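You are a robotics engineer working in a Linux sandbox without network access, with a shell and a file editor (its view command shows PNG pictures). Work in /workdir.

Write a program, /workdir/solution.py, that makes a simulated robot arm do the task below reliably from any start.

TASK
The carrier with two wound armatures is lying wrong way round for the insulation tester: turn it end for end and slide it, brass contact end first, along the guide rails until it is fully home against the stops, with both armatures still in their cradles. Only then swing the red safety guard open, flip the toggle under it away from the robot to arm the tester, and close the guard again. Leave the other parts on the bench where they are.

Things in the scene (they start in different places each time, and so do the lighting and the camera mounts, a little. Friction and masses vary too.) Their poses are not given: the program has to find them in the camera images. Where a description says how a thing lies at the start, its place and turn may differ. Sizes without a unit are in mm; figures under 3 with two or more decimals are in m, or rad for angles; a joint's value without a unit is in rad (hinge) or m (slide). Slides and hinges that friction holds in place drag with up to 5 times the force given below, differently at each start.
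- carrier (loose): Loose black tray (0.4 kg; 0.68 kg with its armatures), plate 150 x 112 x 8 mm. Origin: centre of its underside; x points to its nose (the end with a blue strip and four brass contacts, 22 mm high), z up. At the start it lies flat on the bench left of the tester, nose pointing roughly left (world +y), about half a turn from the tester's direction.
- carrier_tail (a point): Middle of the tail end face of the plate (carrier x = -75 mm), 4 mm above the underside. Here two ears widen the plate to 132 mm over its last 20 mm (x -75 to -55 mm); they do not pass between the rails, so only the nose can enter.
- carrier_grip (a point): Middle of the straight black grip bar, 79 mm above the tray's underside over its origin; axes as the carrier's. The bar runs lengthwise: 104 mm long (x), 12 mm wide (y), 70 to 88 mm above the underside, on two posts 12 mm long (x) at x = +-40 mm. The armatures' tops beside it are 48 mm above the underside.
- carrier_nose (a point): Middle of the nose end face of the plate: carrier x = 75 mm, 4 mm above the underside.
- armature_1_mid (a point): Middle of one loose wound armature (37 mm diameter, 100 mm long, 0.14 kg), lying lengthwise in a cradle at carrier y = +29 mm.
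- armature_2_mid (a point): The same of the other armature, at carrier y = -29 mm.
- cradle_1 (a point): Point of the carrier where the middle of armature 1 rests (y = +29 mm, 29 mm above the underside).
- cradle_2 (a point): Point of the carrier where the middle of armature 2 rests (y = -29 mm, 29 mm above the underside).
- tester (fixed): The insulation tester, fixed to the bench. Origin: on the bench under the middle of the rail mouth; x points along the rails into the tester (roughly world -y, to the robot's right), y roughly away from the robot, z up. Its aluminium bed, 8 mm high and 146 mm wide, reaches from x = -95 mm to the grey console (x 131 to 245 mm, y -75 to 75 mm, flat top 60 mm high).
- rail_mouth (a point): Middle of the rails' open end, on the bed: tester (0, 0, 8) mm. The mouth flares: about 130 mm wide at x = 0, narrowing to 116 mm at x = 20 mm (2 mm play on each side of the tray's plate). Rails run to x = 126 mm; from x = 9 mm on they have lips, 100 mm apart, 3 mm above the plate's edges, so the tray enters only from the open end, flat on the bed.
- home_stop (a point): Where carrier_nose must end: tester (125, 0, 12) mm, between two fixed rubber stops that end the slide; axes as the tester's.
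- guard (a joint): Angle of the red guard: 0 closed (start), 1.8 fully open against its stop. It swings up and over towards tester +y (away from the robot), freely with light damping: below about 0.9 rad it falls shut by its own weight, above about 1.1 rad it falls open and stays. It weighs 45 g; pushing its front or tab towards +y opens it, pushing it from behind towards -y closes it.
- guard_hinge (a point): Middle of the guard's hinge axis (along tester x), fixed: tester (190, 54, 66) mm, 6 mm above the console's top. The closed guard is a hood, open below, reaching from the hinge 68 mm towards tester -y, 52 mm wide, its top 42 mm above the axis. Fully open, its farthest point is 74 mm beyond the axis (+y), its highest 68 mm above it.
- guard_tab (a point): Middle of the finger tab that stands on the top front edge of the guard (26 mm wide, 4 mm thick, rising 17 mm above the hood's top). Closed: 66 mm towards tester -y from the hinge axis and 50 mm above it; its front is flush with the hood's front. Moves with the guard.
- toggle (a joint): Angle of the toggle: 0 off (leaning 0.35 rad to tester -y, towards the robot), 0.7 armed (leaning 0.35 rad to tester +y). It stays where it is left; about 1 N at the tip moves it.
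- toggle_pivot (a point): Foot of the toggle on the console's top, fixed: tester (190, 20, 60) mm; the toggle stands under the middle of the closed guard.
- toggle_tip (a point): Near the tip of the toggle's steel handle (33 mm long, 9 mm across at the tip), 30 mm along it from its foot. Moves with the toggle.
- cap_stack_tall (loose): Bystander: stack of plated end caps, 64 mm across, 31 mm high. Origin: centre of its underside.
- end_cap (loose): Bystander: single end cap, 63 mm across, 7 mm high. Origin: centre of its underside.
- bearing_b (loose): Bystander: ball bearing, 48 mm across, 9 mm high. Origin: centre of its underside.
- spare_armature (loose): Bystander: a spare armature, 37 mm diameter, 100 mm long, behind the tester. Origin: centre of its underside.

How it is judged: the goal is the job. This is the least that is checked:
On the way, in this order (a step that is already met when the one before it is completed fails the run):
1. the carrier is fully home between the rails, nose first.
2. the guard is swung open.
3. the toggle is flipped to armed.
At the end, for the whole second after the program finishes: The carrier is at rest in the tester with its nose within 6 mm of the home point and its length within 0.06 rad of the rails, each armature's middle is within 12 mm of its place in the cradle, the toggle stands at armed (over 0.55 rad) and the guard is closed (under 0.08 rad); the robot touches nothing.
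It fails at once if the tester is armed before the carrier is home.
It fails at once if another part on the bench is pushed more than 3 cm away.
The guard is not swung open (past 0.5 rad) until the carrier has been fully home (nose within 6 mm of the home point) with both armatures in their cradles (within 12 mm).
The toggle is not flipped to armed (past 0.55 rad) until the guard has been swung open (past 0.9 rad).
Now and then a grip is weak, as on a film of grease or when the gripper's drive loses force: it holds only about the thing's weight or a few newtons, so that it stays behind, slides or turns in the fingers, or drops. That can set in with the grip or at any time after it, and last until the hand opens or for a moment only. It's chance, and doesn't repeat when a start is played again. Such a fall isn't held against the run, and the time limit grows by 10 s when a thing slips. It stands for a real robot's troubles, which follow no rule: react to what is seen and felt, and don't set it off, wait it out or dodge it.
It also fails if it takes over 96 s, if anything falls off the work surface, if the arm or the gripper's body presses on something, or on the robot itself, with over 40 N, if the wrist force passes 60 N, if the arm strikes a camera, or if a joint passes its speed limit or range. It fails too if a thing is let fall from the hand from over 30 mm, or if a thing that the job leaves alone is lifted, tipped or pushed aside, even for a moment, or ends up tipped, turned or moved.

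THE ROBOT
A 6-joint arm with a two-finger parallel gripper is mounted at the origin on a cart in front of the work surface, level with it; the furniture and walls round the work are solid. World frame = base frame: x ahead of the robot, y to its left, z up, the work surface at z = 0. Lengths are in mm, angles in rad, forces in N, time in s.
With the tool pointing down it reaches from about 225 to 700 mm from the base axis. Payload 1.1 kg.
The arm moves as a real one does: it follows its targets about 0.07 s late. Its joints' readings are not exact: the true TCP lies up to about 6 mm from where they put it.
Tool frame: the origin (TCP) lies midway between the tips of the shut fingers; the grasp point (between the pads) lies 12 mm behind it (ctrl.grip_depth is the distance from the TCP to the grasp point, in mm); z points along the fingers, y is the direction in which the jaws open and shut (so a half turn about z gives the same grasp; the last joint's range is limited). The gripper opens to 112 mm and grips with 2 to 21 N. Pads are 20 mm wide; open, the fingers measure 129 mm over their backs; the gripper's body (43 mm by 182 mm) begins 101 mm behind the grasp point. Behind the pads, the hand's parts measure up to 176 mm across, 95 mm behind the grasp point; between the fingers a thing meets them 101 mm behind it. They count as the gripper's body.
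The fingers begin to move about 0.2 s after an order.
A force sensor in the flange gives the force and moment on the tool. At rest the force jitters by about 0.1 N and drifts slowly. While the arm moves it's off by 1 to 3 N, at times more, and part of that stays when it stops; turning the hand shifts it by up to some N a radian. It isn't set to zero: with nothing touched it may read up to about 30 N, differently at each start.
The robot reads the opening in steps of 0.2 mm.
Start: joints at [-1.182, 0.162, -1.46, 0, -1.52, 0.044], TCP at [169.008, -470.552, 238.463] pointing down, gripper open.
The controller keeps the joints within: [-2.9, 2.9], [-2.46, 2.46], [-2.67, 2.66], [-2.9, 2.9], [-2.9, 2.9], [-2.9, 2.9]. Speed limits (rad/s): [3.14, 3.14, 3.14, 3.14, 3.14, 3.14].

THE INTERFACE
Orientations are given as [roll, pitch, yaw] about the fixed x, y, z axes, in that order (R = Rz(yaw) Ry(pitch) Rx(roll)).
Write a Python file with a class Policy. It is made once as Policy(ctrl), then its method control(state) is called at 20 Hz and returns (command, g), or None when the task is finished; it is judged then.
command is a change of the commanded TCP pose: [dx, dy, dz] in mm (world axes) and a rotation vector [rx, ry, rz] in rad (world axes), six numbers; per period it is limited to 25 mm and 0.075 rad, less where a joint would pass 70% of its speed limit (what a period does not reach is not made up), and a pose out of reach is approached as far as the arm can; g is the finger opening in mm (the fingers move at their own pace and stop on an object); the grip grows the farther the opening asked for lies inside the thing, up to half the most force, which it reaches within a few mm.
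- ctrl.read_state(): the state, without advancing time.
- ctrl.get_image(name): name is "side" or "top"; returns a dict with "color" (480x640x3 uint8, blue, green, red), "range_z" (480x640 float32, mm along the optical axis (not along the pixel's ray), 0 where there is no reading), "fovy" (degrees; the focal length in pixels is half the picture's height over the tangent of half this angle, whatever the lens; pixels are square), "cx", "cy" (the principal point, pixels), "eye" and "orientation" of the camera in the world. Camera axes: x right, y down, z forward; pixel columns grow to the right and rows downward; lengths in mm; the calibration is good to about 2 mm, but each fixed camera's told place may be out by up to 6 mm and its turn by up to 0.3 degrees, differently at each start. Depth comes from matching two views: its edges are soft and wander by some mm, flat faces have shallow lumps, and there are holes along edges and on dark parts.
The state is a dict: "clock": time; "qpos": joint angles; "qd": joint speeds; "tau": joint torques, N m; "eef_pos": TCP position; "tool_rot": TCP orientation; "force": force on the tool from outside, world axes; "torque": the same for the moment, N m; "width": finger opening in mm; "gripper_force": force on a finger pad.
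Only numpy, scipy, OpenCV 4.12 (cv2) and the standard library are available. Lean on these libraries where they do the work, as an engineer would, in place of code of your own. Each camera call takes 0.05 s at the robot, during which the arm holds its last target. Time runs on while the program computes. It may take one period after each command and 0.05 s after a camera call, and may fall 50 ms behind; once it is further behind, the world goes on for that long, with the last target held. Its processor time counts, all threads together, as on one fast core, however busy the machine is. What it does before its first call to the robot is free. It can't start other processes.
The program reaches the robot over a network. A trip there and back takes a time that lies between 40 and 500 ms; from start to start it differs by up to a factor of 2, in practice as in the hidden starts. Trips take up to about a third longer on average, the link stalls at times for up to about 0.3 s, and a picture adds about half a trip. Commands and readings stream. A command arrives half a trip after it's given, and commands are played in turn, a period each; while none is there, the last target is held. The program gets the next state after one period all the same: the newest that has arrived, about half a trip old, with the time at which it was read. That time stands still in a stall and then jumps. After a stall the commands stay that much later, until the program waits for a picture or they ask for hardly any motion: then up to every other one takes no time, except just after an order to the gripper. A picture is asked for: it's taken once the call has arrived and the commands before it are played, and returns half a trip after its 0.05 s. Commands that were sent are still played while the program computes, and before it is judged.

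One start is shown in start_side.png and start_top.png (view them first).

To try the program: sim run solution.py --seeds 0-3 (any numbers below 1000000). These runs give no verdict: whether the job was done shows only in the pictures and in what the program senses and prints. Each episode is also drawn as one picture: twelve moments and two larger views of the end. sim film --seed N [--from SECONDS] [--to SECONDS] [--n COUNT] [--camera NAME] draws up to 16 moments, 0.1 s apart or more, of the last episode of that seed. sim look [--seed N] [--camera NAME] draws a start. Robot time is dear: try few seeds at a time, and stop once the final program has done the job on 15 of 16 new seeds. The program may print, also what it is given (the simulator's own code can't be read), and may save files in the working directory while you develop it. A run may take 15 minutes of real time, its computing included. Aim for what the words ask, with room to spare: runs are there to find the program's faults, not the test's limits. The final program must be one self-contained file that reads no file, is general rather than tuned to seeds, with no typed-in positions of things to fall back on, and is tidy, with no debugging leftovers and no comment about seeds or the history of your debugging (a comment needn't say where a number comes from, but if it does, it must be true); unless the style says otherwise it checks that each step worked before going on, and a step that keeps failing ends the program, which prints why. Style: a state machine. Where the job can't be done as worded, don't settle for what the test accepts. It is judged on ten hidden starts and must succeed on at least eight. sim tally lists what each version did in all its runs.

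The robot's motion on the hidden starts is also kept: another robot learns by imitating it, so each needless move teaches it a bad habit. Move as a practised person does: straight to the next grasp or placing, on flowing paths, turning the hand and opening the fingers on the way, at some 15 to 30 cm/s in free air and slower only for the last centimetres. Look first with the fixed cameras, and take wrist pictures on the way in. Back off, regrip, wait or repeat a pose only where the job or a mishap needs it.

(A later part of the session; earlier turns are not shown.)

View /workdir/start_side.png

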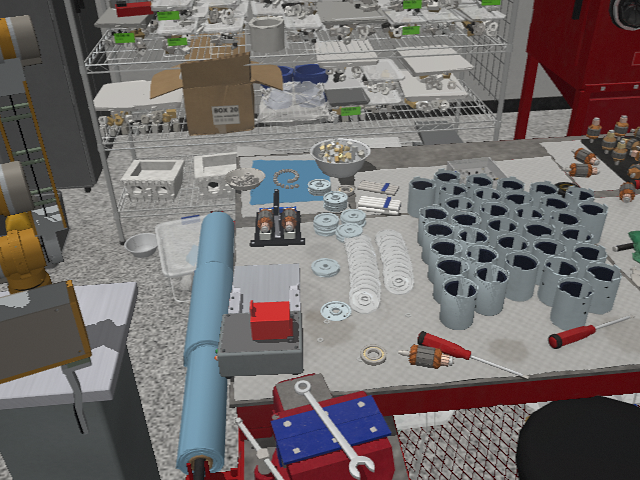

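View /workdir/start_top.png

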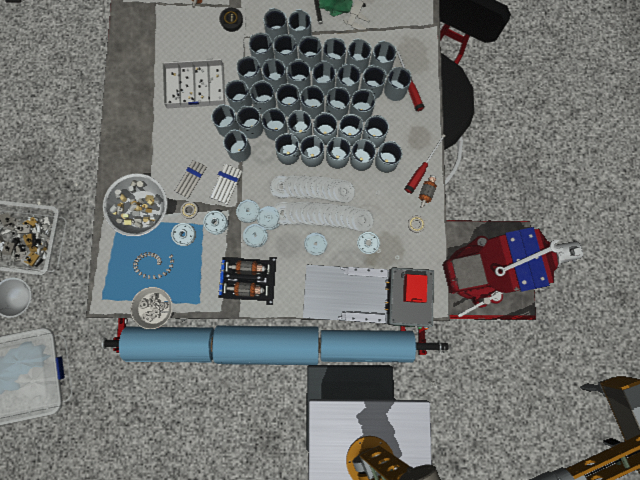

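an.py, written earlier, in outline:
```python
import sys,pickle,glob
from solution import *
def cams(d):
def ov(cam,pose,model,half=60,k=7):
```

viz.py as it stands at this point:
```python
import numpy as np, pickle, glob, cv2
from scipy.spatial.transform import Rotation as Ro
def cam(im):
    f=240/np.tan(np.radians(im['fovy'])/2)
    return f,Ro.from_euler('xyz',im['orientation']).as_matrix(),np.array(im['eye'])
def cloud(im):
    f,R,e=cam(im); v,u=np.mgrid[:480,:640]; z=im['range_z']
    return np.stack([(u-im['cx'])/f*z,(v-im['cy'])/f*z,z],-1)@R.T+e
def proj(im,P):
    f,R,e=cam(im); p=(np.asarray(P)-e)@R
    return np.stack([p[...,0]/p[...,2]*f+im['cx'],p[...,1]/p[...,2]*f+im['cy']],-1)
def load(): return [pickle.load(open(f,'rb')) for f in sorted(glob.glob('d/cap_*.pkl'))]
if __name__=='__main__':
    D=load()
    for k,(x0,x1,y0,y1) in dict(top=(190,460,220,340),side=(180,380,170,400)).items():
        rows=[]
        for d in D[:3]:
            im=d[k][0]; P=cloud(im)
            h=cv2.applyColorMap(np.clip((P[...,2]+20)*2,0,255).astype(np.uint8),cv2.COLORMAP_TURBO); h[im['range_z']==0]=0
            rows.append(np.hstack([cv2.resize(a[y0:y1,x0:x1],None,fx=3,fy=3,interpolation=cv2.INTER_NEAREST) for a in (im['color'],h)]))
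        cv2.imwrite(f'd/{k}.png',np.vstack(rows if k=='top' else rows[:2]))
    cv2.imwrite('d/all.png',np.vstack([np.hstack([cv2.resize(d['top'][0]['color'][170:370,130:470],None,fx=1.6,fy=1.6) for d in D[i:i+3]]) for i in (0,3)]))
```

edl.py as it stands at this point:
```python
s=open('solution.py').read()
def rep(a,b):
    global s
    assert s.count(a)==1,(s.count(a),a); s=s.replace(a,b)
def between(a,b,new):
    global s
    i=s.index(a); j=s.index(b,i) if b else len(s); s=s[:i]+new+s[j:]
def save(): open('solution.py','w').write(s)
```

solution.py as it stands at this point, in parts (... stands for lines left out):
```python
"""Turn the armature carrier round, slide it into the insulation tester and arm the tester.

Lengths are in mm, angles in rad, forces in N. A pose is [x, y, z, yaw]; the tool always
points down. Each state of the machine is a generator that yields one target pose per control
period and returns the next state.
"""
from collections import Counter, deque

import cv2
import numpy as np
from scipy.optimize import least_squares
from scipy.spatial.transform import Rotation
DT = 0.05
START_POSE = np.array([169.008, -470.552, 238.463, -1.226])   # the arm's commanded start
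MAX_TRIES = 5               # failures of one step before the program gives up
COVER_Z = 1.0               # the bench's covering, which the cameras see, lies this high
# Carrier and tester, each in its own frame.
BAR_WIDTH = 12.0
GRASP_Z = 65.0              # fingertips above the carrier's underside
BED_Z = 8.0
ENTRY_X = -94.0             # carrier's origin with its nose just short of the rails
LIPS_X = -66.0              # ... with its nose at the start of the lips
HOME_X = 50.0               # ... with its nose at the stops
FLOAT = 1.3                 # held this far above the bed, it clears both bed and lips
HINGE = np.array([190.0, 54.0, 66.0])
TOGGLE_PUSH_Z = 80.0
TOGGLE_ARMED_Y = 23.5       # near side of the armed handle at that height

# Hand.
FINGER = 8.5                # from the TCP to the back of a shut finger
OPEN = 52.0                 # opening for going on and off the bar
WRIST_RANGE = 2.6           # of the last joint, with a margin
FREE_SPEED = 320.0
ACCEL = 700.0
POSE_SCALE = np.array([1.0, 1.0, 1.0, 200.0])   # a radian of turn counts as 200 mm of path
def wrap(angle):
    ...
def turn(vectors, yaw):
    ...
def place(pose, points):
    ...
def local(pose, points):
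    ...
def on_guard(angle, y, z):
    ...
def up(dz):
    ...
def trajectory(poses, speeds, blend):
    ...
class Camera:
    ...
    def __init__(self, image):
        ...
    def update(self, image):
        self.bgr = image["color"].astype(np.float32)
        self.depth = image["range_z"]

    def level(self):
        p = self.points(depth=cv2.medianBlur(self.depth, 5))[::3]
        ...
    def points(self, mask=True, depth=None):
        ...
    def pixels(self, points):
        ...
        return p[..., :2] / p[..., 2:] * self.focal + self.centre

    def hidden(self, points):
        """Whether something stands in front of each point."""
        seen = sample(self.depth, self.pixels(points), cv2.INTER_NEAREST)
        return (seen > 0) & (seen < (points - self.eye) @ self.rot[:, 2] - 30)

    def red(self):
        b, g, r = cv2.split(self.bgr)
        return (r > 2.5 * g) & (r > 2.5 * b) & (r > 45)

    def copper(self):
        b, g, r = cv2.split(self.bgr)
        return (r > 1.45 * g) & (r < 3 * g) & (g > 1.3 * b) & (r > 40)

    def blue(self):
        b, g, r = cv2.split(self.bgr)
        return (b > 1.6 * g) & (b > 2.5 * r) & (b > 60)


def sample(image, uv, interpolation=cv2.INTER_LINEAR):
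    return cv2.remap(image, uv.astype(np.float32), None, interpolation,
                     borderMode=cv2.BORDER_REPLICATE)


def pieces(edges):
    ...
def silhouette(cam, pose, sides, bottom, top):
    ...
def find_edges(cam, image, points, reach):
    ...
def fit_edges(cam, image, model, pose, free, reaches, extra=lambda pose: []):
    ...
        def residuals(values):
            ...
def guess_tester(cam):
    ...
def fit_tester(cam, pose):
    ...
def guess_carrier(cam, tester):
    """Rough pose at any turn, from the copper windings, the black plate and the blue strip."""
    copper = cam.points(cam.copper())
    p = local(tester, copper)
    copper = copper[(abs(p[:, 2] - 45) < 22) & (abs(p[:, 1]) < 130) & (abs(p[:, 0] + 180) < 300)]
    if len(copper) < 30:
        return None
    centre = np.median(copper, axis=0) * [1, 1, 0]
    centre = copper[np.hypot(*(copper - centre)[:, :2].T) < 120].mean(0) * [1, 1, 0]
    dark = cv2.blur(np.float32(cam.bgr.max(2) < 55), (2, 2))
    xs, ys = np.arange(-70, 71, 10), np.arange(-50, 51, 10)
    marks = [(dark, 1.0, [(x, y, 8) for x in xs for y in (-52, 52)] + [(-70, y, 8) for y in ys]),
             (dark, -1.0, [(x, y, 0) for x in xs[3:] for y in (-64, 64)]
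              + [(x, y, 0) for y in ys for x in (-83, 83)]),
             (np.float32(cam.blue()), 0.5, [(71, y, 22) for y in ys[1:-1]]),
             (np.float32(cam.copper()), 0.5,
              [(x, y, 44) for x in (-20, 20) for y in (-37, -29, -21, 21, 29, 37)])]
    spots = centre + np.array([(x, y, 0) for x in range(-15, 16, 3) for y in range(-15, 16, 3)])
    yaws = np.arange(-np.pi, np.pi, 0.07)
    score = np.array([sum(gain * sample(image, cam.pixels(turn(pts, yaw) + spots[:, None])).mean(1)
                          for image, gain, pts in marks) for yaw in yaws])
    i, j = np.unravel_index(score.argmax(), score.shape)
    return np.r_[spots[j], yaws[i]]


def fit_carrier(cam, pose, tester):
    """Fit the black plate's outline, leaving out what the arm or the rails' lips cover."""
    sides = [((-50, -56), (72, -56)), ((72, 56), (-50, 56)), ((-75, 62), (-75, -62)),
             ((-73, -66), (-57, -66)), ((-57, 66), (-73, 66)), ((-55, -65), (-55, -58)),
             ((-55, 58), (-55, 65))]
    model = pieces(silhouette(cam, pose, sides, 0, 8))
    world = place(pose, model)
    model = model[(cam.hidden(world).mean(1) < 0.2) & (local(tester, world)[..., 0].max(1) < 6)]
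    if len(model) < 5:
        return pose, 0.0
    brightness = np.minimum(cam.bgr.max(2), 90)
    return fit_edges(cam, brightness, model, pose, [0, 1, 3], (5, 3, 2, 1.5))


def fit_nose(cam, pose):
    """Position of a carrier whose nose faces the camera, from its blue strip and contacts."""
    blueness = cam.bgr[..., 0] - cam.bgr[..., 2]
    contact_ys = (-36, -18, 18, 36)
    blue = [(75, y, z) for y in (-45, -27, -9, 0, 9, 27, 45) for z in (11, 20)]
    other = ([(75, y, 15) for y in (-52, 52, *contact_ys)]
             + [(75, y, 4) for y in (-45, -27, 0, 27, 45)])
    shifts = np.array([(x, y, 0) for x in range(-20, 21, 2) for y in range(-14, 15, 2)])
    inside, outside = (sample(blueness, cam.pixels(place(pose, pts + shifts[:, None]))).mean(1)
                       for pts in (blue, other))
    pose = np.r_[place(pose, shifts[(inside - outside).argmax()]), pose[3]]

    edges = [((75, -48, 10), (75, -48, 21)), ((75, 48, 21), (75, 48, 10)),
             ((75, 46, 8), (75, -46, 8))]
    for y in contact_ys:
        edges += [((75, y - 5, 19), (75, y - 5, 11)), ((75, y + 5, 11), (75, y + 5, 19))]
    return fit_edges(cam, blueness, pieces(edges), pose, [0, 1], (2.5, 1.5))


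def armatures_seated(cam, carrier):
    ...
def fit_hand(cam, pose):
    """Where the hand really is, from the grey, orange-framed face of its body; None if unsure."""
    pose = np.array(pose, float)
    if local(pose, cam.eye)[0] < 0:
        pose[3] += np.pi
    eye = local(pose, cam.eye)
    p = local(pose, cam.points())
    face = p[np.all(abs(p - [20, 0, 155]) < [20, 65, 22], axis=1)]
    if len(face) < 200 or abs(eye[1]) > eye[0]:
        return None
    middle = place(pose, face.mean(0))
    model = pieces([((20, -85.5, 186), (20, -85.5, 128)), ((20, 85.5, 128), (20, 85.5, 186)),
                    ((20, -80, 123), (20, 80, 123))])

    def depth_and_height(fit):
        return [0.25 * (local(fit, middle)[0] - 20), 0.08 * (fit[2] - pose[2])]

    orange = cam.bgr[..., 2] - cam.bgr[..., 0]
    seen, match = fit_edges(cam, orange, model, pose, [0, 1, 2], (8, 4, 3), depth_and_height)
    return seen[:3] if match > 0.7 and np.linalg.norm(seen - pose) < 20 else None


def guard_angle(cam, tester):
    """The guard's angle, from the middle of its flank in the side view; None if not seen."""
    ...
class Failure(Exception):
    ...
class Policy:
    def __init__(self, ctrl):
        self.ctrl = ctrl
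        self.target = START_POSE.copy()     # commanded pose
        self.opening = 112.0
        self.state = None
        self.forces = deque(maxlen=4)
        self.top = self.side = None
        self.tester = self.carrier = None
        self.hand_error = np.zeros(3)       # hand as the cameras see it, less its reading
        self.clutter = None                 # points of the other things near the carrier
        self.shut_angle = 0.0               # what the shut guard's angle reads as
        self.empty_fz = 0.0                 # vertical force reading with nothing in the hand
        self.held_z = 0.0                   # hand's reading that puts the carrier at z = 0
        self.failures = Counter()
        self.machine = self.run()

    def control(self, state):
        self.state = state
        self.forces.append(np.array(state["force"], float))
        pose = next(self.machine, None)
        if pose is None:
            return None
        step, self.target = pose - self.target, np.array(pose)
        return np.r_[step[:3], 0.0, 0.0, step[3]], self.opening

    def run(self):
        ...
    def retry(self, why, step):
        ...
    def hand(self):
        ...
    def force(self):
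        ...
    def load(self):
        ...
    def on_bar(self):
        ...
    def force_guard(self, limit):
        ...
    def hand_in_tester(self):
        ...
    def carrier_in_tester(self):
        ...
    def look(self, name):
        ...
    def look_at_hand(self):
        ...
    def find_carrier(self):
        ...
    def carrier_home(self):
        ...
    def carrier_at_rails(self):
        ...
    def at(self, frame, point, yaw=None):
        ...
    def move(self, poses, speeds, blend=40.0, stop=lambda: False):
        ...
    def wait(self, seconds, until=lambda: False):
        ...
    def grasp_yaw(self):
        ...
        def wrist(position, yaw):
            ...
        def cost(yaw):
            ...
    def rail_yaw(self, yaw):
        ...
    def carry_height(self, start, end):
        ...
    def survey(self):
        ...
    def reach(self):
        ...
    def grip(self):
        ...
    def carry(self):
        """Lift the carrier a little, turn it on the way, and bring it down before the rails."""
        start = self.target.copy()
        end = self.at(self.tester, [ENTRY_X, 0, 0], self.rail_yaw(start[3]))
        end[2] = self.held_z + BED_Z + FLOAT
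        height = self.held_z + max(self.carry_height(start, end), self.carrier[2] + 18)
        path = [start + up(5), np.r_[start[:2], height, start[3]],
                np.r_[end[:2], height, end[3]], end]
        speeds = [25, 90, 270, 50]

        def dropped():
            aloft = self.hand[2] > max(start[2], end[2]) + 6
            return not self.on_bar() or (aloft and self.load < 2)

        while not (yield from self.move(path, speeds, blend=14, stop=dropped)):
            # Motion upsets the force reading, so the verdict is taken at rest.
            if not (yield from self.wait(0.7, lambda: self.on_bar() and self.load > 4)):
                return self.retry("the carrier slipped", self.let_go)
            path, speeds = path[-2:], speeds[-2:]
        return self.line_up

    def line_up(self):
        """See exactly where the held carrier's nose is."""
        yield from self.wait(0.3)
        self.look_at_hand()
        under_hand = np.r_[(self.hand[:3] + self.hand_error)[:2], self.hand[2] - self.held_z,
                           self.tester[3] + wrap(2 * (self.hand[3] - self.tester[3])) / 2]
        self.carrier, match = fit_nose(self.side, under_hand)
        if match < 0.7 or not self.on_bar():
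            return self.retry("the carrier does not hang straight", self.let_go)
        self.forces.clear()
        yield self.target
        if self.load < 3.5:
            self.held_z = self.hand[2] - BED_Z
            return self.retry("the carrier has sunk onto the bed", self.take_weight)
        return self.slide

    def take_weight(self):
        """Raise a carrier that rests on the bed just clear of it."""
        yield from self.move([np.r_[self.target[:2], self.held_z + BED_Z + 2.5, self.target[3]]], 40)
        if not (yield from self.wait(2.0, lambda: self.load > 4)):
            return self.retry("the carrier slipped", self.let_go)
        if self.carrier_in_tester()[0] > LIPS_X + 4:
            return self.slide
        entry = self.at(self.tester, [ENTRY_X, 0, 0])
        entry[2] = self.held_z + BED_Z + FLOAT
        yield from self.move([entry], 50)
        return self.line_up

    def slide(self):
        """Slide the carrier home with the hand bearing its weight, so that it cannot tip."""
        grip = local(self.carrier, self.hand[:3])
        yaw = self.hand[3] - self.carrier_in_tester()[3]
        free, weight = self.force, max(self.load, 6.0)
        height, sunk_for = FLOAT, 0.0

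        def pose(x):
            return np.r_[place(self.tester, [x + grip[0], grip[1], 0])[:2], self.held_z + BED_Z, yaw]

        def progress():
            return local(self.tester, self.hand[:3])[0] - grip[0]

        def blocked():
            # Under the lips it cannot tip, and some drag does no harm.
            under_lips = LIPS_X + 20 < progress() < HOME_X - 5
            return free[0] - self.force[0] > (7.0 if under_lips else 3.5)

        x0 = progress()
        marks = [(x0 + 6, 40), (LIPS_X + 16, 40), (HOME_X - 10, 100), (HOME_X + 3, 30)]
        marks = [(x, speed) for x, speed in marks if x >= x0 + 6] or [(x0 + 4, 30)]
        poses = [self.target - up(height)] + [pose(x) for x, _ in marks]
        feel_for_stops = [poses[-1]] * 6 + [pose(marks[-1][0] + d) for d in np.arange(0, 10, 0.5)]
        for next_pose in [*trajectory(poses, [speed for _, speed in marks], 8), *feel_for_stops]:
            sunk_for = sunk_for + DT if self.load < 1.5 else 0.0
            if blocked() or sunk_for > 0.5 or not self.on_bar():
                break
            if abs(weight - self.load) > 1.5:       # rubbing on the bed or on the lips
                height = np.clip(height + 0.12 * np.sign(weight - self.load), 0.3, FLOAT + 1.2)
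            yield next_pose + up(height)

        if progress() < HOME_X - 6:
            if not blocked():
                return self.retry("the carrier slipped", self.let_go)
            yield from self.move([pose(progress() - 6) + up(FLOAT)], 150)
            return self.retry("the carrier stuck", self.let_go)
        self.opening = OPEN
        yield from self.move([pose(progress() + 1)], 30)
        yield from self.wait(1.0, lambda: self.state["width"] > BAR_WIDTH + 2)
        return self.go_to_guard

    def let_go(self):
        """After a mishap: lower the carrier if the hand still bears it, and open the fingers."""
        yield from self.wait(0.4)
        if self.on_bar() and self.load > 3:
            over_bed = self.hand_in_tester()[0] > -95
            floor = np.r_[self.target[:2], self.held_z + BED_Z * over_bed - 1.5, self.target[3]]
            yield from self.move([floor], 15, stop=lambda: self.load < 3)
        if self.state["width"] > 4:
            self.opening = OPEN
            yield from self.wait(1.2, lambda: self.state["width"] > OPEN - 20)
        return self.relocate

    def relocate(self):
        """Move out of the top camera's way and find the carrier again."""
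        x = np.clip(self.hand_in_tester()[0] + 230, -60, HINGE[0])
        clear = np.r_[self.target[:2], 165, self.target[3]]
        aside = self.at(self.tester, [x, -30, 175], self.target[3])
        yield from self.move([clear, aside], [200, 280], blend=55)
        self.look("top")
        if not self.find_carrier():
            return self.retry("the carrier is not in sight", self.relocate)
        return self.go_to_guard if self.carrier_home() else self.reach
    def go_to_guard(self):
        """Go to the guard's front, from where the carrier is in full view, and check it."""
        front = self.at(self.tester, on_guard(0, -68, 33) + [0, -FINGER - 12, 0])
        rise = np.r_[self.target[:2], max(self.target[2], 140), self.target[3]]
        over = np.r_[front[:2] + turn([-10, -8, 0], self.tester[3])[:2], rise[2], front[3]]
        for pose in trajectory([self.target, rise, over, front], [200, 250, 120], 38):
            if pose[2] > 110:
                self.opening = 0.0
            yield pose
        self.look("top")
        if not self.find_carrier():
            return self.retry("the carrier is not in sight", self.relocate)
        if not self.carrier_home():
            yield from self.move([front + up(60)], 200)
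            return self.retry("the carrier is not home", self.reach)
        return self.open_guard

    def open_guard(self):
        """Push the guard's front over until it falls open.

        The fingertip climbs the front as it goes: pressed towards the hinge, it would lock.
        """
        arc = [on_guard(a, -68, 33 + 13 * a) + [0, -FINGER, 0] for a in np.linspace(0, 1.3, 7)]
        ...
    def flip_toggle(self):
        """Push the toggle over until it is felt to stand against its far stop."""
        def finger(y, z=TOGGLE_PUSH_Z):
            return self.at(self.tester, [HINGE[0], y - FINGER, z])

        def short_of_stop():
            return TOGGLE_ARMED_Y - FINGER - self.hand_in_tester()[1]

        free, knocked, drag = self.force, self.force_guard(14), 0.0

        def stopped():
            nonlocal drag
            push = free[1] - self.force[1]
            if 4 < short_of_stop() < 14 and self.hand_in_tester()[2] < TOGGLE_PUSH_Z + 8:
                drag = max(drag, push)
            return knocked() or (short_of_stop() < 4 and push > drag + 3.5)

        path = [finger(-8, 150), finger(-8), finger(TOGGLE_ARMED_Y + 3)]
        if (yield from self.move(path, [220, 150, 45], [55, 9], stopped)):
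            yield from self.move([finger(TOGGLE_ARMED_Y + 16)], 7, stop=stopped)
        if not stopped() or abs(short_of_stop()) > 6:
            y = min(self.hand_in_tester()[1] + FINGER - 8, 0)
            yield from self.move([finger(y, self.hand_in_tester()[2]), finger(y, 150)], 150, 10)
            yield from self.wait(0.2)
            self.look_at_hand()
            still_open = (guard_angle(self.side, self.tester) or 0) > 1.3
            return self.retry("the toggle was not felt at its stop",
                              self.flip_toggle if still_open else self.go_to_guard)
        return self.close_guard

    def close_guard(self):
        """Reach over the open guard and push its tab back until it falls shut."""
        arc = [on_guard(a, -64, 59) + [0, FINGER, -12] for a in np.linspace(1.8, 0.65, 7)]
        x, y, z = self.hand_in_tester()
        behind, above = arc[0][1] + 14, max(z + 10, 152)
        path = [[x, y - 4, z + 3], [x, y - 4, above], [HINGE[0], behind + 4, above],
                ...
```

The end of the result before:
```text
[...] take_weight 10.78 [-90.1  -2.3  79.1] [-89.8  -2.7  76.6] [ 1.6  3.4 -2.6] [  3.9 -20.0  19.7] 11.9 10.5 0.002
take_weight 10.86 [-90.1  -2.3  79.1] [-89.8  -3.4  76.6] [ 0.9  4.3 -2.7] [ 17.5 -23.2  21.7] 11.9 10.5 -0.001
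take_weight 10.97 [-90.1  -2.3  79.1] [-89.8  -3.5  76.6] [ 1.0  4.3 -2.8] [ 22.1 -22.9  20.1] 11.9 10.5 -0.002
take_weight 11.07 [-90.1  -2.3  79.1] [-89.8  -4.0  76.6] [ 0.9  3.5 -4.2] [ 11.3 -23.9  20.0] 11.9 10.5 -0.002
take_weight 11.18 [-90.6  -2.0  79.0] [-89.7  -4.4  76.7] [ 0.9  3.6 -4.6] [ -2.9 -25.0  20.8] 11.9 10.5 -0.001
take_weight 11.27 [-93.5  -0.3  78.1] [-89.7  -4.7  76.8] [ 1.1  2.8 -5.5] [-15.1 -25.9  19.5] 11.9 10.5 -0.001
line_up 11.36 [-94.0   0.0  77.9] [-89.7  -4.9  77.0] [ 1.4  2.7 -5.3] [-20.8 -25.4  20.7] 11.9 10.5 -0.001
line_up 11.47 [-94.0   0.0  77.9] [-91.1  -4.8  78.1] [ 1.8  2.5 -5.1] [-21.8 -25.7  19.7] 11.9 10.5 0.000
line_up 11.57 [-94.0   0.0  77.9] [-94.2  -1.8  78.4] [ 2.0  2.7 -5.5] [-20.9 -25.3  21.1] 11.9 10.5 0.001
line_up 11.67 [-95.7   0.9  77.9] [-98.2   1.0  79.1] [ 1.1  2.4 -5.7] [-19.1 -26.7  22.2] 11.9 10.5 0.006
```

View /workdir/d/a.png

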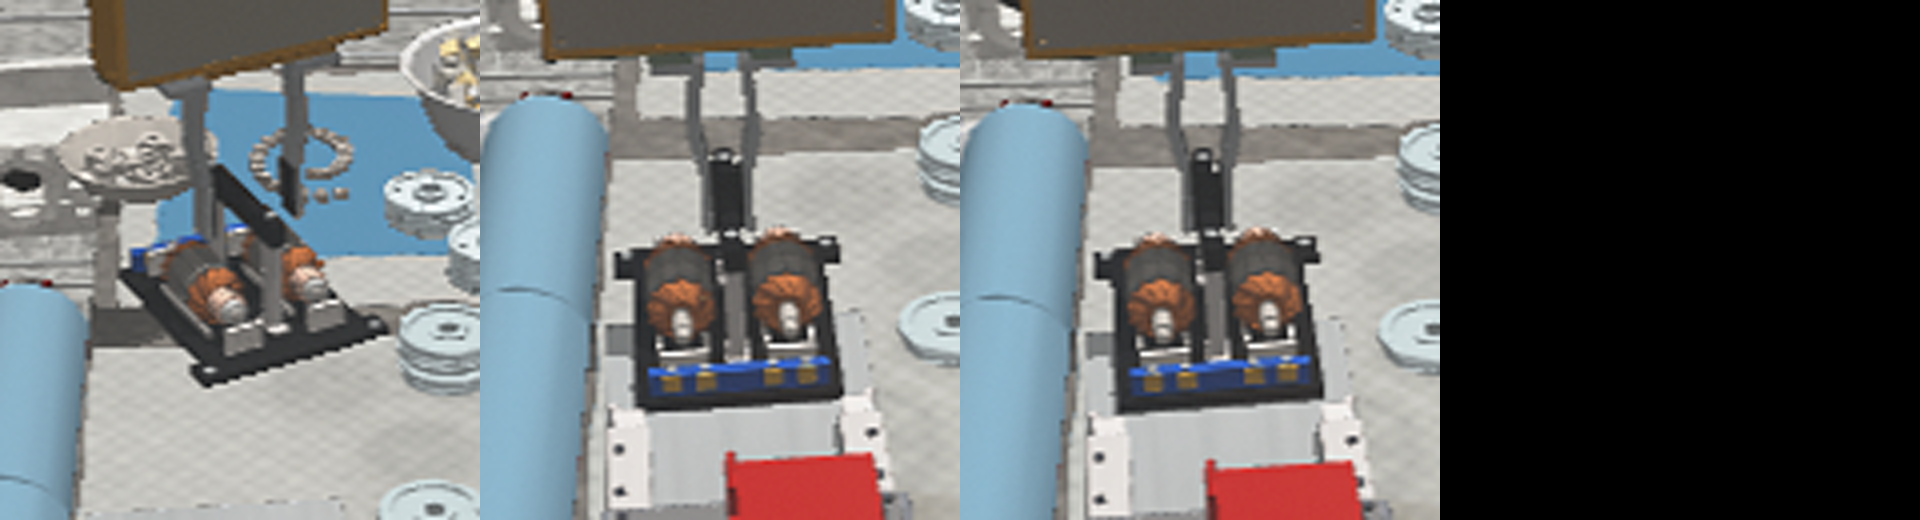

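```bash
cd /workdir; cat > an8.py <<'E'
from an import *
from viz import load
np.set_printoptions(precision=0); rows=[]
for d in load():
    o=[]
    for k in('top','side'):
        c=d[k][0]['color']; o.append(np.percentile(c[::2,::2].mean(2),[0.2,1,50,95]))
    print(*o)
    rows.append(np.hstack([d['top'][0]['color'][210:340,160:460],d['side'][0]['color'][170:430:2,190:390:2]]))
while len(rows)%4: rows.append(rows[0]*0)
cv2.imwrite('d/a.png',np.vstack([np.hstack(rows[i:i+4]) for i in range(0,len(rows),4)]))
E
python3 an8.py
```

View /workdir/d/a.png

```text
[  4.   9. 127. 180.] [ 13.  22. 121. 200.]
[  4.   9. 121. 165.] [ 14.  22. 120. 185.]
[  5.  10. 121. 178.] [ 11.  18.  98. 177.]
[  7.  11. 125. 178.] [ 14.  21. 109. 186.]
[  3.   8. 133. 200.] [ 17.  22. 102. 172.]
[  2.   6. 126. 186.] [  9.  16. 106. 197.]
[  2.   6. 113. 173.] [ 12.  18. 113. 197.]
[  2.   6. 112. 164.] [ 12.  20. 115. 191.]
[  7.  13. 124. 172.] [ 15.  21. 111. 178.]
[ 14.  20. 124. 179.] [ 25.  31. 111. 186.]
[  3.   7. 133. 189.] [ 10.  16.  98. 185.]
[ 23.  28. 132. 186.] [ 10.  16. 100. 204.]
[  3.   8. 112. 159.] [ 15.  22. 119. 203.]
[  2.   7. 122. 185.] [ 13.  20. 121. 203.]
[ 18.  22. 132. 191.] [ 13.  18. 115. 192.]
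[  3.   7. 123. 177.] [ 17.  20.  96. 173.]
[  6.  11. 130. 186.] [ 15.  24. 124. 195.]
[  3.   8. 134. 194.] [ 11.  18. 107. 209.]
[  2.   6. 111. 157.] [ 11.  16. 103. 187.]
[  2.   8. 131. 186.] [ 10.  15.  98. 196.]
[  4.   9. 125. 189.] [ 12.  18. 103. 196.]
[  3.   8. 122. 183.] [ 15.  20. 111. 204.]
[  4.   9. 118. 174.] [ 11.  17. 106. 197.]
[  9.  15. 122. 170.] [ 15.  24. 119. 170.]
[  6.  11. 136. 182.] [ 21.  23. 118. 169.]
[  4.   8. 113. 156.] [ 16.  24. 122. 183.]
```

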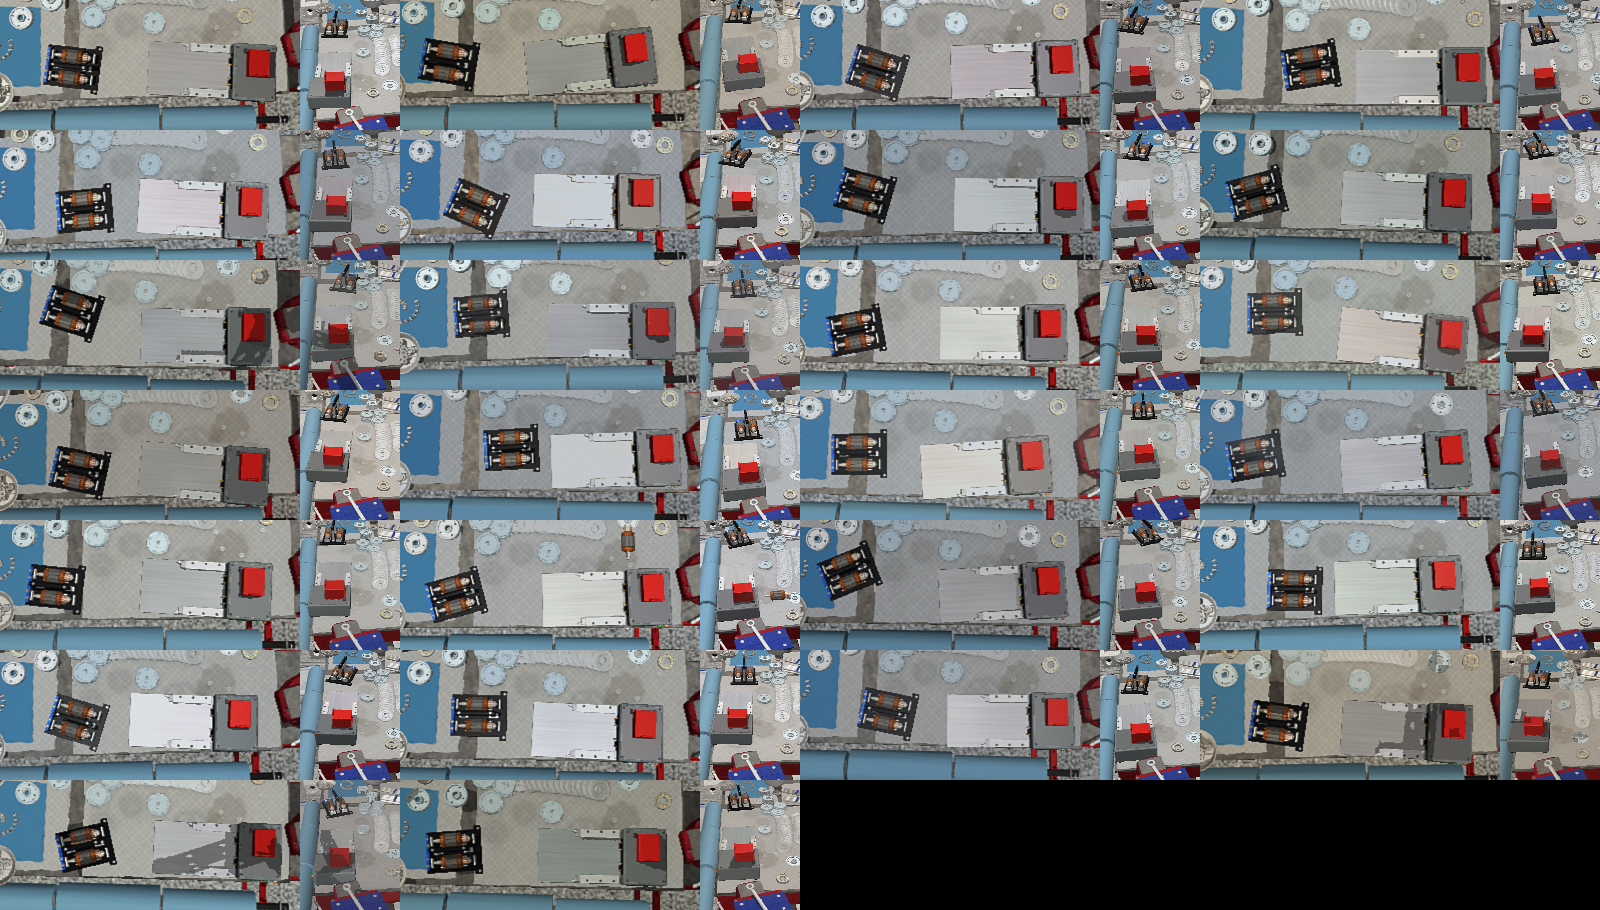

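```bash
cd /workdir; python3 - <<'E'
from edl import *
rep('''        self.depth = image["range_z"]
''','''        self.depth = image["range_z"]
        self.hue, saturation, self.brightness = cv2.split(cv2.cvtColor(self.bgr, cv2.COLOR_BGR2HSV))
        self.vivid = (saturation > 0.33) & (saturation * self.brightness > 22)
''')
between('    def red(self):','def sample','''    def coloured(self, hue, spread):
        """Mask of the vivid pixels within `spread` degrees of a hue."""
        return self.vivid & (abs((self.hue - hue + 180) % 360 - 180) < spread)

    def warmth(self):
        """Red less blue, as a share of the brightness, so that shade makes little difference."""
        return 150 * (self.bgr[..., 2] - self.bgr[..., 0]) / (self.brightness + 20)


''')
s_=None
import edl
edl.s=edl.s.replace('cam.red()','cam.coloured(*RED)').replace('cam.copper()','cam.coloured(*COPPER)').replace('cam.blue()','cam.coloured(*BLUE)')
rep('''# Hand.
''','''# Hue and spread, in degrees.
RED = (358, 10)
COPPER = (21, 11)
BLUE = (224, 13)

# Hand.
''')
rep('dark = cv2.blur(np.float32(cam.bgr.max(2) < 55), (2, 2))','dark = np.clip((110 - cam.brightness) / 60, 0, 1)')
rep('''    brightness = np.minimum(cam.bgr.max(2), 90)
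    return fit_edges(cam, brightness,''','''    return fit_edges(cam, np.minimum(cam.brightness, 110),''')
rep('blueness = cam.bgr[..., 0] - cam.bgr[..., 2]','blueness = np.clip(-cam.warmth(), 0, 60)')
rep('for x in range(-20, 21, 2) for y in range(-14, 15, 2)','for x in range(-16, 17, 2) for y in range(-10, 11, 2)')
rep('''    orange = cam.bgr[..., 2] - cam.bgr[..., 0]
    seen, match = fit_edges(cam, orange,''','''    seen, match = fit_edges(cam, cam.warmth(),''')
rep('''FLOAT = 1.3                 # held this far above the bed, it clears both bed and lips
''','''FLOAT = 1.4                 # held this far above the bed, it clears both bed and lips
LEAN = 0.05                 # nose-up lean of the hand between the rails
''')
rep('''        self.opening = 112.0
''','''        self.opening = 112.0
        self.lean = self.wanted_lean = 0.0  # the hand's nose-up turn about the tester's y axis
''')
rep('''        return np.r_[step[:3], 0.0, 0.0, step[3]], self.opening
''','''        rotation = np.array([0.0, 0.0, step[3]])
        if self.lean != self.wanted_lean:
            change = np.clip(self.wanted_lean - self.lean, -0.004, 0.004)
            self.lean += change
            rotation += turn([0, -change, 0], self.tester[3])
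        return np.r_[step[:3], rotation], self.opening
''')
rep('''A pose is [x, y, z, yaw]; the tool always
points down. Each''','''A pose is [x, y, z, yaw], with the tool
pointing down. Each''')
rep("        end[2] = self.held_z + BED_Z + FLOAT\n","        end[2] = self.held_z + BED_Z + FLOAT + 1\n")
rep("        entry[2] = self.held_z + BED_Z + FLOAT\n","        entry[2] = self.held_z + BED_Z + FLOAT + 1\n")
rep('''            return self.retry("the carrier does not hang straight", self.let_go)
''','''            return self.retry("the carrier does not hang straight", self.let_go)
        # The jaws centre the bar, so the hand gives a second measure of the sideways offset.
        self.carrier[:3] = place(self.carrier, local(self.carrier, under_hand[:3]) * [0, 0.5, 0])
''')
between('    def slide(self):','    def let_go','''    def slide(self):
        """Slide the carrier home with the hand bearing its weight.

        Pushed this high up, a carrier whose nose drags tips forward and wedges like a drawer;
        leaning it back between the rails keeps the nose off the bed.
        """
        grip = local(self.carrier, self.hand[:3])
        yaw = self.hand[3] - self.carrier_in_tester()[3]
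        free, weight = self.force, max(self.load, 6.0)
        trim, sunk_for = 0.0, 0.0

        def pose(x, height=FLOAT):
            return np.r_[place(self.tester, [x + grip[0], grip[1], 0])[:2],
                         self.held_z + BED_Z + height, yaw]

        def progress(hand):
            return local(self.tester, hand[:3])[0] - grip[0]

        def blocked():
            # Under the lips it cannot tip, and some drag does no harm.
            under_lips = LIPS_X + 20 < progress(self.hand) < HOME_X - 7
            return free[0] - self.force[0] > (7.0 if under_lips else 3.5)

        x0 = progress(self.hand)
        marks = [(LIPS_X - 12, 40), (LIPS_X + 16, 40), (HOME_X - 12, 90), (HOME_X + 2, 30)]
        marks = [(x, speed) for x, speed in marks if x > x0 + 4] or [(x0 + 4, 30)]
        if marks[0][0] > x0 + 20:
            marks.insert(0, (x0 + 10, 40))
        path = trajectory([self.target] + [pose(x) for x, _ in marks], [v for _, v in marks], 8)
        feel_for_stops = [pose(marks[-1][0] + max(d, 0)) for d in np.arange(-3, 10, 0.5)]
        for next_pose in [*path, *feel_for_stops]:
            sunk_for = sunk_for + DT if self.load < 1.5 else 0.0
            if blocked() or sunk_for > 0.5 or not self.on_bar():
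                break
            if abs(weight - self.load) > 2:         # rubbing on the bed or on the lips
                trim = np.clip(trim + 0.1 * np.sign(weight - self.load), -0.8, 0.8)
            self.wanted_lean = LEAN * np.clip((progress(next_pose) - LIPS_X - 8) / 60, 0, 1)
            yield next_pose + up(trim)

        x = progress(self.hand)
        if x > HOME_X - 7:
            self.opening = OPEN
            yield from self.move([pose(x + 1, 0)], 30)
            yield from self.wait(1.0, lambda: self.state["width"] > BAR_WIDTH + 2)
            self.wanted_lean = 0.0
            return self.go_to_guard
        self.wanted_lean = 0.0
        if not blocked():
            return self.retry("the carrier slipped", self.let_go)
        # Drawing it back along the bed frees it and sets it level again.
        yield from self.move([pose(x - 12, -0.5)], 150)
        yield from self.wait(0.6)
        self.carrier[:2] = place(self.tester, [progress(self.hand), 0, 0])[:2]
        self.carrier[3] = self.tester[3]
        regrip = self.failures["the carrier stuck"] % 2
        return self.retry("the carrier stuck", self.let_go if regrip else self.take_weight)

''')
save()
E
cat > an9.py <<'E'
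from an import *
from viz import load
import time
for d in load():
    t0=time.process_time()
    t=Camera(d['top'][0]);s=Camera(d['side'][0]); g=guess_tester(t); a,ma=fit_tester(t,g); b,mb=fit_tester(s,a); T=(a+b)/2; t.eye+=(T-a)[:3]; s.eye+=(T-b)[:3]
    gc=guess_carrier(t,T); C,mc=fit_carrier(t,gc,T); tt=time.process_time()-t0
    C2,m2=fit_carrier(s,C,T)
    p=local(C,t.points(t.coloured(*COPPER))); w=[]
    for y in(-29,29):
        for x in(-20,20):
            q=p[(abs(p[:,0]-x)<16)&(abs(p[:,1]-y)<25)&(p[:,2]>15)]; w.append((len(q),np.hypot(*(np.median(q[:,:2],0)-[x,y]))))
    w=np.array(w)
    print((g-a)*[1,1,1,100],(b-a)*[1,1,1,100],np.array([ma,mb,mc]),(gc-C)*[1,1,1,100],(C2-C)*[1,1,1,100],w[:,0].min(),w[:,1].max().round(1),'%.2f %.2f'%(guard_angle(s,T),tt))
for f in sorted(glob.glob('d/r_*')):
    d=pickle.load(open(f,'rb')); T=d['T']; t,s=cams(d); o=[]
    for tag,n,im,st in d['ims']:
        c=t if n=='top' else s; c.update(im); H=np.r_[st['eef_pos'],st['tool_rot'][2]]
        if n=='side':
            if tag in('survey','open_guard','close_guard'): o.append('g%.2f'%guard_angle(s,T))
            if tag!='survey':
                h=fit_hand(s,H); o.append(str(None if h is None else (h-H[:3]).round(1)))
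            if tag=='line_up':
                p,m=fit_nose(s,np.r_[h[:2],9.5,T[3]]); o.append('N%s %.2f'%(local(p,h)[:2],m))
    print(f,*o[:9])
E
python3 an9.py
```

```text
[-13.21   1.3    0.     6.89] [-2.3   4.67  0.    0.61] [0.88 0.88 0.91] [-1.77 -0.31  0.   -1.7 ] [-0.15  2.5   0.    1.9 ] 59.0 2.5 0.04 0.70
[ 2.03  1.16  0.   -0.49] [ 7.04 -2.61  0.   -0.02] [1.   0.81 1.  ] [ 1.41 -1.36  0.    1.82] [0.96 1.57 0.   0.69] 64.0 3.5 0.05 0.63
[-2.34  2.97  0.   -0.53] [ 2.93  4.41  0.   -1.22] [0.9 0.9 1. ] [-1.16 -1.54  0.    0.63] [0.49 1.37 0.   0.41] 59.0 2.4 0.03 0.64
[-0.12  1.63  0.   -0.57] [ 0.09 -0.43  0.   -0.35] [0.85 0.82 1.  ] [ 2.   -2.13  0.    2.09] [-0.15  0.37  0.    0.35] 62.0 2.6 0.00 0.66
[ 4.73  1.51  0.   -3.64] [ 2.43 -5.    0.    1.35] [0.98 0.74 1.  ] [ 1.01 -1.77  0.   -1.3 ] [-0.6   1.67  0.    1.24] 65.0 1.8 0.05 0.64
[1.05 1.73 0.   0.52] [-9.   -3.78  0.    0.91] [0.9  0.77 1.  ] [-0.43 -1.66  0.    4.32] [-0.85  1.33  0.    1.14] 59.0 2.2 0.07 0.67
[-4.32  2.8   0.    0.96] [-8.74  1.91  0.    1.06] [0.98 0.84 1.  ] [-1.93  0.19  0.   -1.2 ] [-1.07  1.64  0.    1.45] 54.0 2.7 0.07 0.64
[ 3.95  2.3   0.   -3.26] [-0.69 -0.96  0.    0.9 ] [0.91 0.71 1.  ] [ 3.32 -0.15  0.    3.76] [ 2.95  2.99  0.   -1.76] 54.0 1.9 0.08 0.62
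[ 7.32  2.58  0.   -3.43] [0.55 7.02 0.   0.56] [0.91 0.77 0.95] [ 0.81 -3.19  0.   -2.11] [ 0.   -0.35  0.    0.39] 59.0 2.8 0.05 0.64
[-1.17  0.31  0.   -0.19] [-2.92 -5.71  0.   -0.55] [0.85 0.87 1.  ] [-1.24 -0.73  0.   -1.4 ] [-0.19  1.79  0.    0.12] 47.0 3.2 0.06 0.62
[-8.11  1.71  0.    4.11] [-4.   -6.16  0.    1.  ] [0.96 0.77 1.  ] [ 0.52 -3.98  0.   -3.09] [ 1.48  3.09  0.   -1.11] 59.0 2.7 0.04 0.61
[ 2.62  2.12  0.   -2.93] [ 0.51 -2.43  0.   -0.79] [0.98 0.78 1.  ] [ 1.8  -0.32  0.   -0.07] [-2.98 -2.03  0.   -0.31] 56.0 3.2 0.04 0.57
[ 9.08  0.9   0.   -4.41] [ 3.53 -8.68  0.   -0.64] [0.83 0.91 1.  ] [ 0.15 -0.74  0.   -1.76] [0.8  0.14 0.   0.68] 57.0 2.5 0.04 0.61
[-0.67  4.87  0.   -0.1 ] [ 9.08 -1.29  0.    0.7 ] [0.96 0.79 1.  ] [-0.17 -1.85  0.   -2.22] [1.6  1.31 0.   0.79] 57.0 2.9 0.02 0.58
[-7.61  2.3   0.    3.14] [-4.89 -5.63  0.   -0.28] [0.96 0.72 0.91] [ 0.61 -3.93  0.    0.71] [-1.77 -0.7   0.    0.48] 61.0 3.5 0.05 0.55
[ 4.03  2.66  0.   -1.86] [ 6.02 -8.36  0.    0.86] [0.96 0.77 1.  ] [ 1.5  -3.16  0.    0.46] [ 1.75  0.33  0.   -1.35] 38.0 3.0 0.07 0.57
[-5.06  2.69  0.    1.38] [-0.94  0.23  0.   -0.26] [0.85 0.88 1.  ] [-1.08 -2.54  0.    2.24] [1.08 2.19 0.   0.49] 60.0 2.1 0.05 0.61
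[ 9.53  1.39  0.   -4.95] [-4.79 -3.8   0.    0.11] [0.96 0.73 1.  ] [ 1.31 -2.98  0.   -1.98] [-0.18  0.01  0.   -1.41] 55.0 2.3 0.01 0.58
[-0.87  2.8   0.   -0.5 ] [ 3.74 -8.88  0.   -0.16] [0.88 0.88 1.  ] [-0.26 -2.58  0.   -0.46] [ 0.9   1.21  0.   -1.52] 53.0 3.3 -0.00 0.61
[ 1.17  4.05  0.   -0.65] [ 2.73 -9.78  0.    0.55] [0.96 0.81 1.  ] [-0.88 -1.46  0.    2.8 ] [ 1.27  1.    0.   -0.23] 63.0 2.4 -0.01 0.63
[-4.07  3.49  0.    1.39] [-3.87 -3.29  0.    0.65] [0.91 0.8  1.  ] [ 0.05 -0.5   0.    1.69] [ 0.95  0.41  0.   -0.26] 58.0 2.3 0.05 0.61
[-6.15  3.4   0.    1.23] [-2.39  3.46  0.    0.79] [0.94 0.84 0.95] [-0.11 -2.18  0.   -1.5 ] [ 2.83 -0.39  0.    0.22] 56.0 3.2 0.05 0.61
[ 2.83  1.99  0.   -2.11] [-7.2  -7.01  0.    0.52] [0.83 0.79 1.  ] [ 0.38 -1.44  0.    1.52] [-2.58  1.37  0.    1.08] 53.0 2.4 0.03 0.62
[-0.98  2.04  0.    0.89] [-0.59 -1.15  0.    0.54] [0.94 0.95 1.  ] [-0.67 -1.51  0.   -0.71] [-0.97  2.96  0.    1.28] 66.0 3.8 0.03 0.61
[-2.69  3.11  0.    0.48] [ 2.43 -3.6   0.   -0.03] [0.83 0.81 0.95] [ 0.23 -2.83  0.    0.  ] [ 0.85  1.96  0.   -0.22] 60.0 3.9 -0.00 0.61
[11.22  1.01  0.   -6.33] [ 2.32 -0.58  0.    0.77] [0.89 0.8  1.  ] [ 0.36 -3.1   0.    1.68] [ 1.01  2.07  0.   -0.23] 63.0 3.8 0.03 0.62
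d/r_14714.pkl g0.08 [ 0.2 -4.4  1.8] [-0.5 -3.5  1.8] N[ 1.27 -1.06] 1.00 g1.69 [-2.  -5.6  2.5] g0.08 [-2.3 -5.2  2. ]
d/r_1821.pkl g0.06 [ 4.6 -0.8  2. ] [ 2.2 -2.6  2.8] N[ 1.26 -0.79] 1.00 [ 1.5 -1.2  2.2] [ 1.7 -1.1  2.1] g1.73 [ 0.9 -2.8  2.9] g0.06
d/r_2799.pkl g0.07 [ 0.7 -5.7  1.8] [-0.1 -4.4  1.3] N[ 3.62 -0.4 ] 1.00 g1.69 [-1.1 -5.2  1.8] g0.05 [-1.2 -4.9  1.5]
d/r_280.pkl g0.02 [ 5.1 -9.1  0.5] [ 4.2 -8.2  0.3] N[ 1.06 -0.97] 1.00
d/r_3487.pkl g0.03 [-1.3 -5.5  1. ] [-2.6 -5.4  1.5] N[ 3.05 -0.32] 1.00
d/r_488.pkl g0.04 [ 2.8 -1.6  0.8] [ 1.3 -4.6  2.3] N[-0.03 -1.57] 1.00 g1.74 [ 0.9 -3.5  1.9] g0.06 [ 0.9 -3.9  2.1]
d/r_5885.pkl g-0.00 [ 5.7 -1.   0.6] [ 3.  -3.6  1.7] N[ 2.35 -1.23] 1.00 g1.70 [ 1.5 -2.7  1.3] g0.01 [ 1.2 -1.5  0.8]
d/r_6441.pkl g0.01 [5.  3.7 2.5] [1.5 3.3 2. ] N[-0.9  -1.31] 1.00
d/r_6456.pkl g0.03 [3.6 4.4 0.5] [1.5 0.4 1.4] N[-4.91 -2.09] 1.00 [2.3 2.1 1.4] N[-3.08 -2.05] 1.00
d/r_6515.pkl g-0.01 [ 5.7 -4.2 -0.4] [ 4.3 -2.9 -1. ] [ 3.6 -2.5 -0.6] g1.52 [ 2.7 -2.5 -1. ] g-0.01 [ 2.7 -2.5 -0.7]
```

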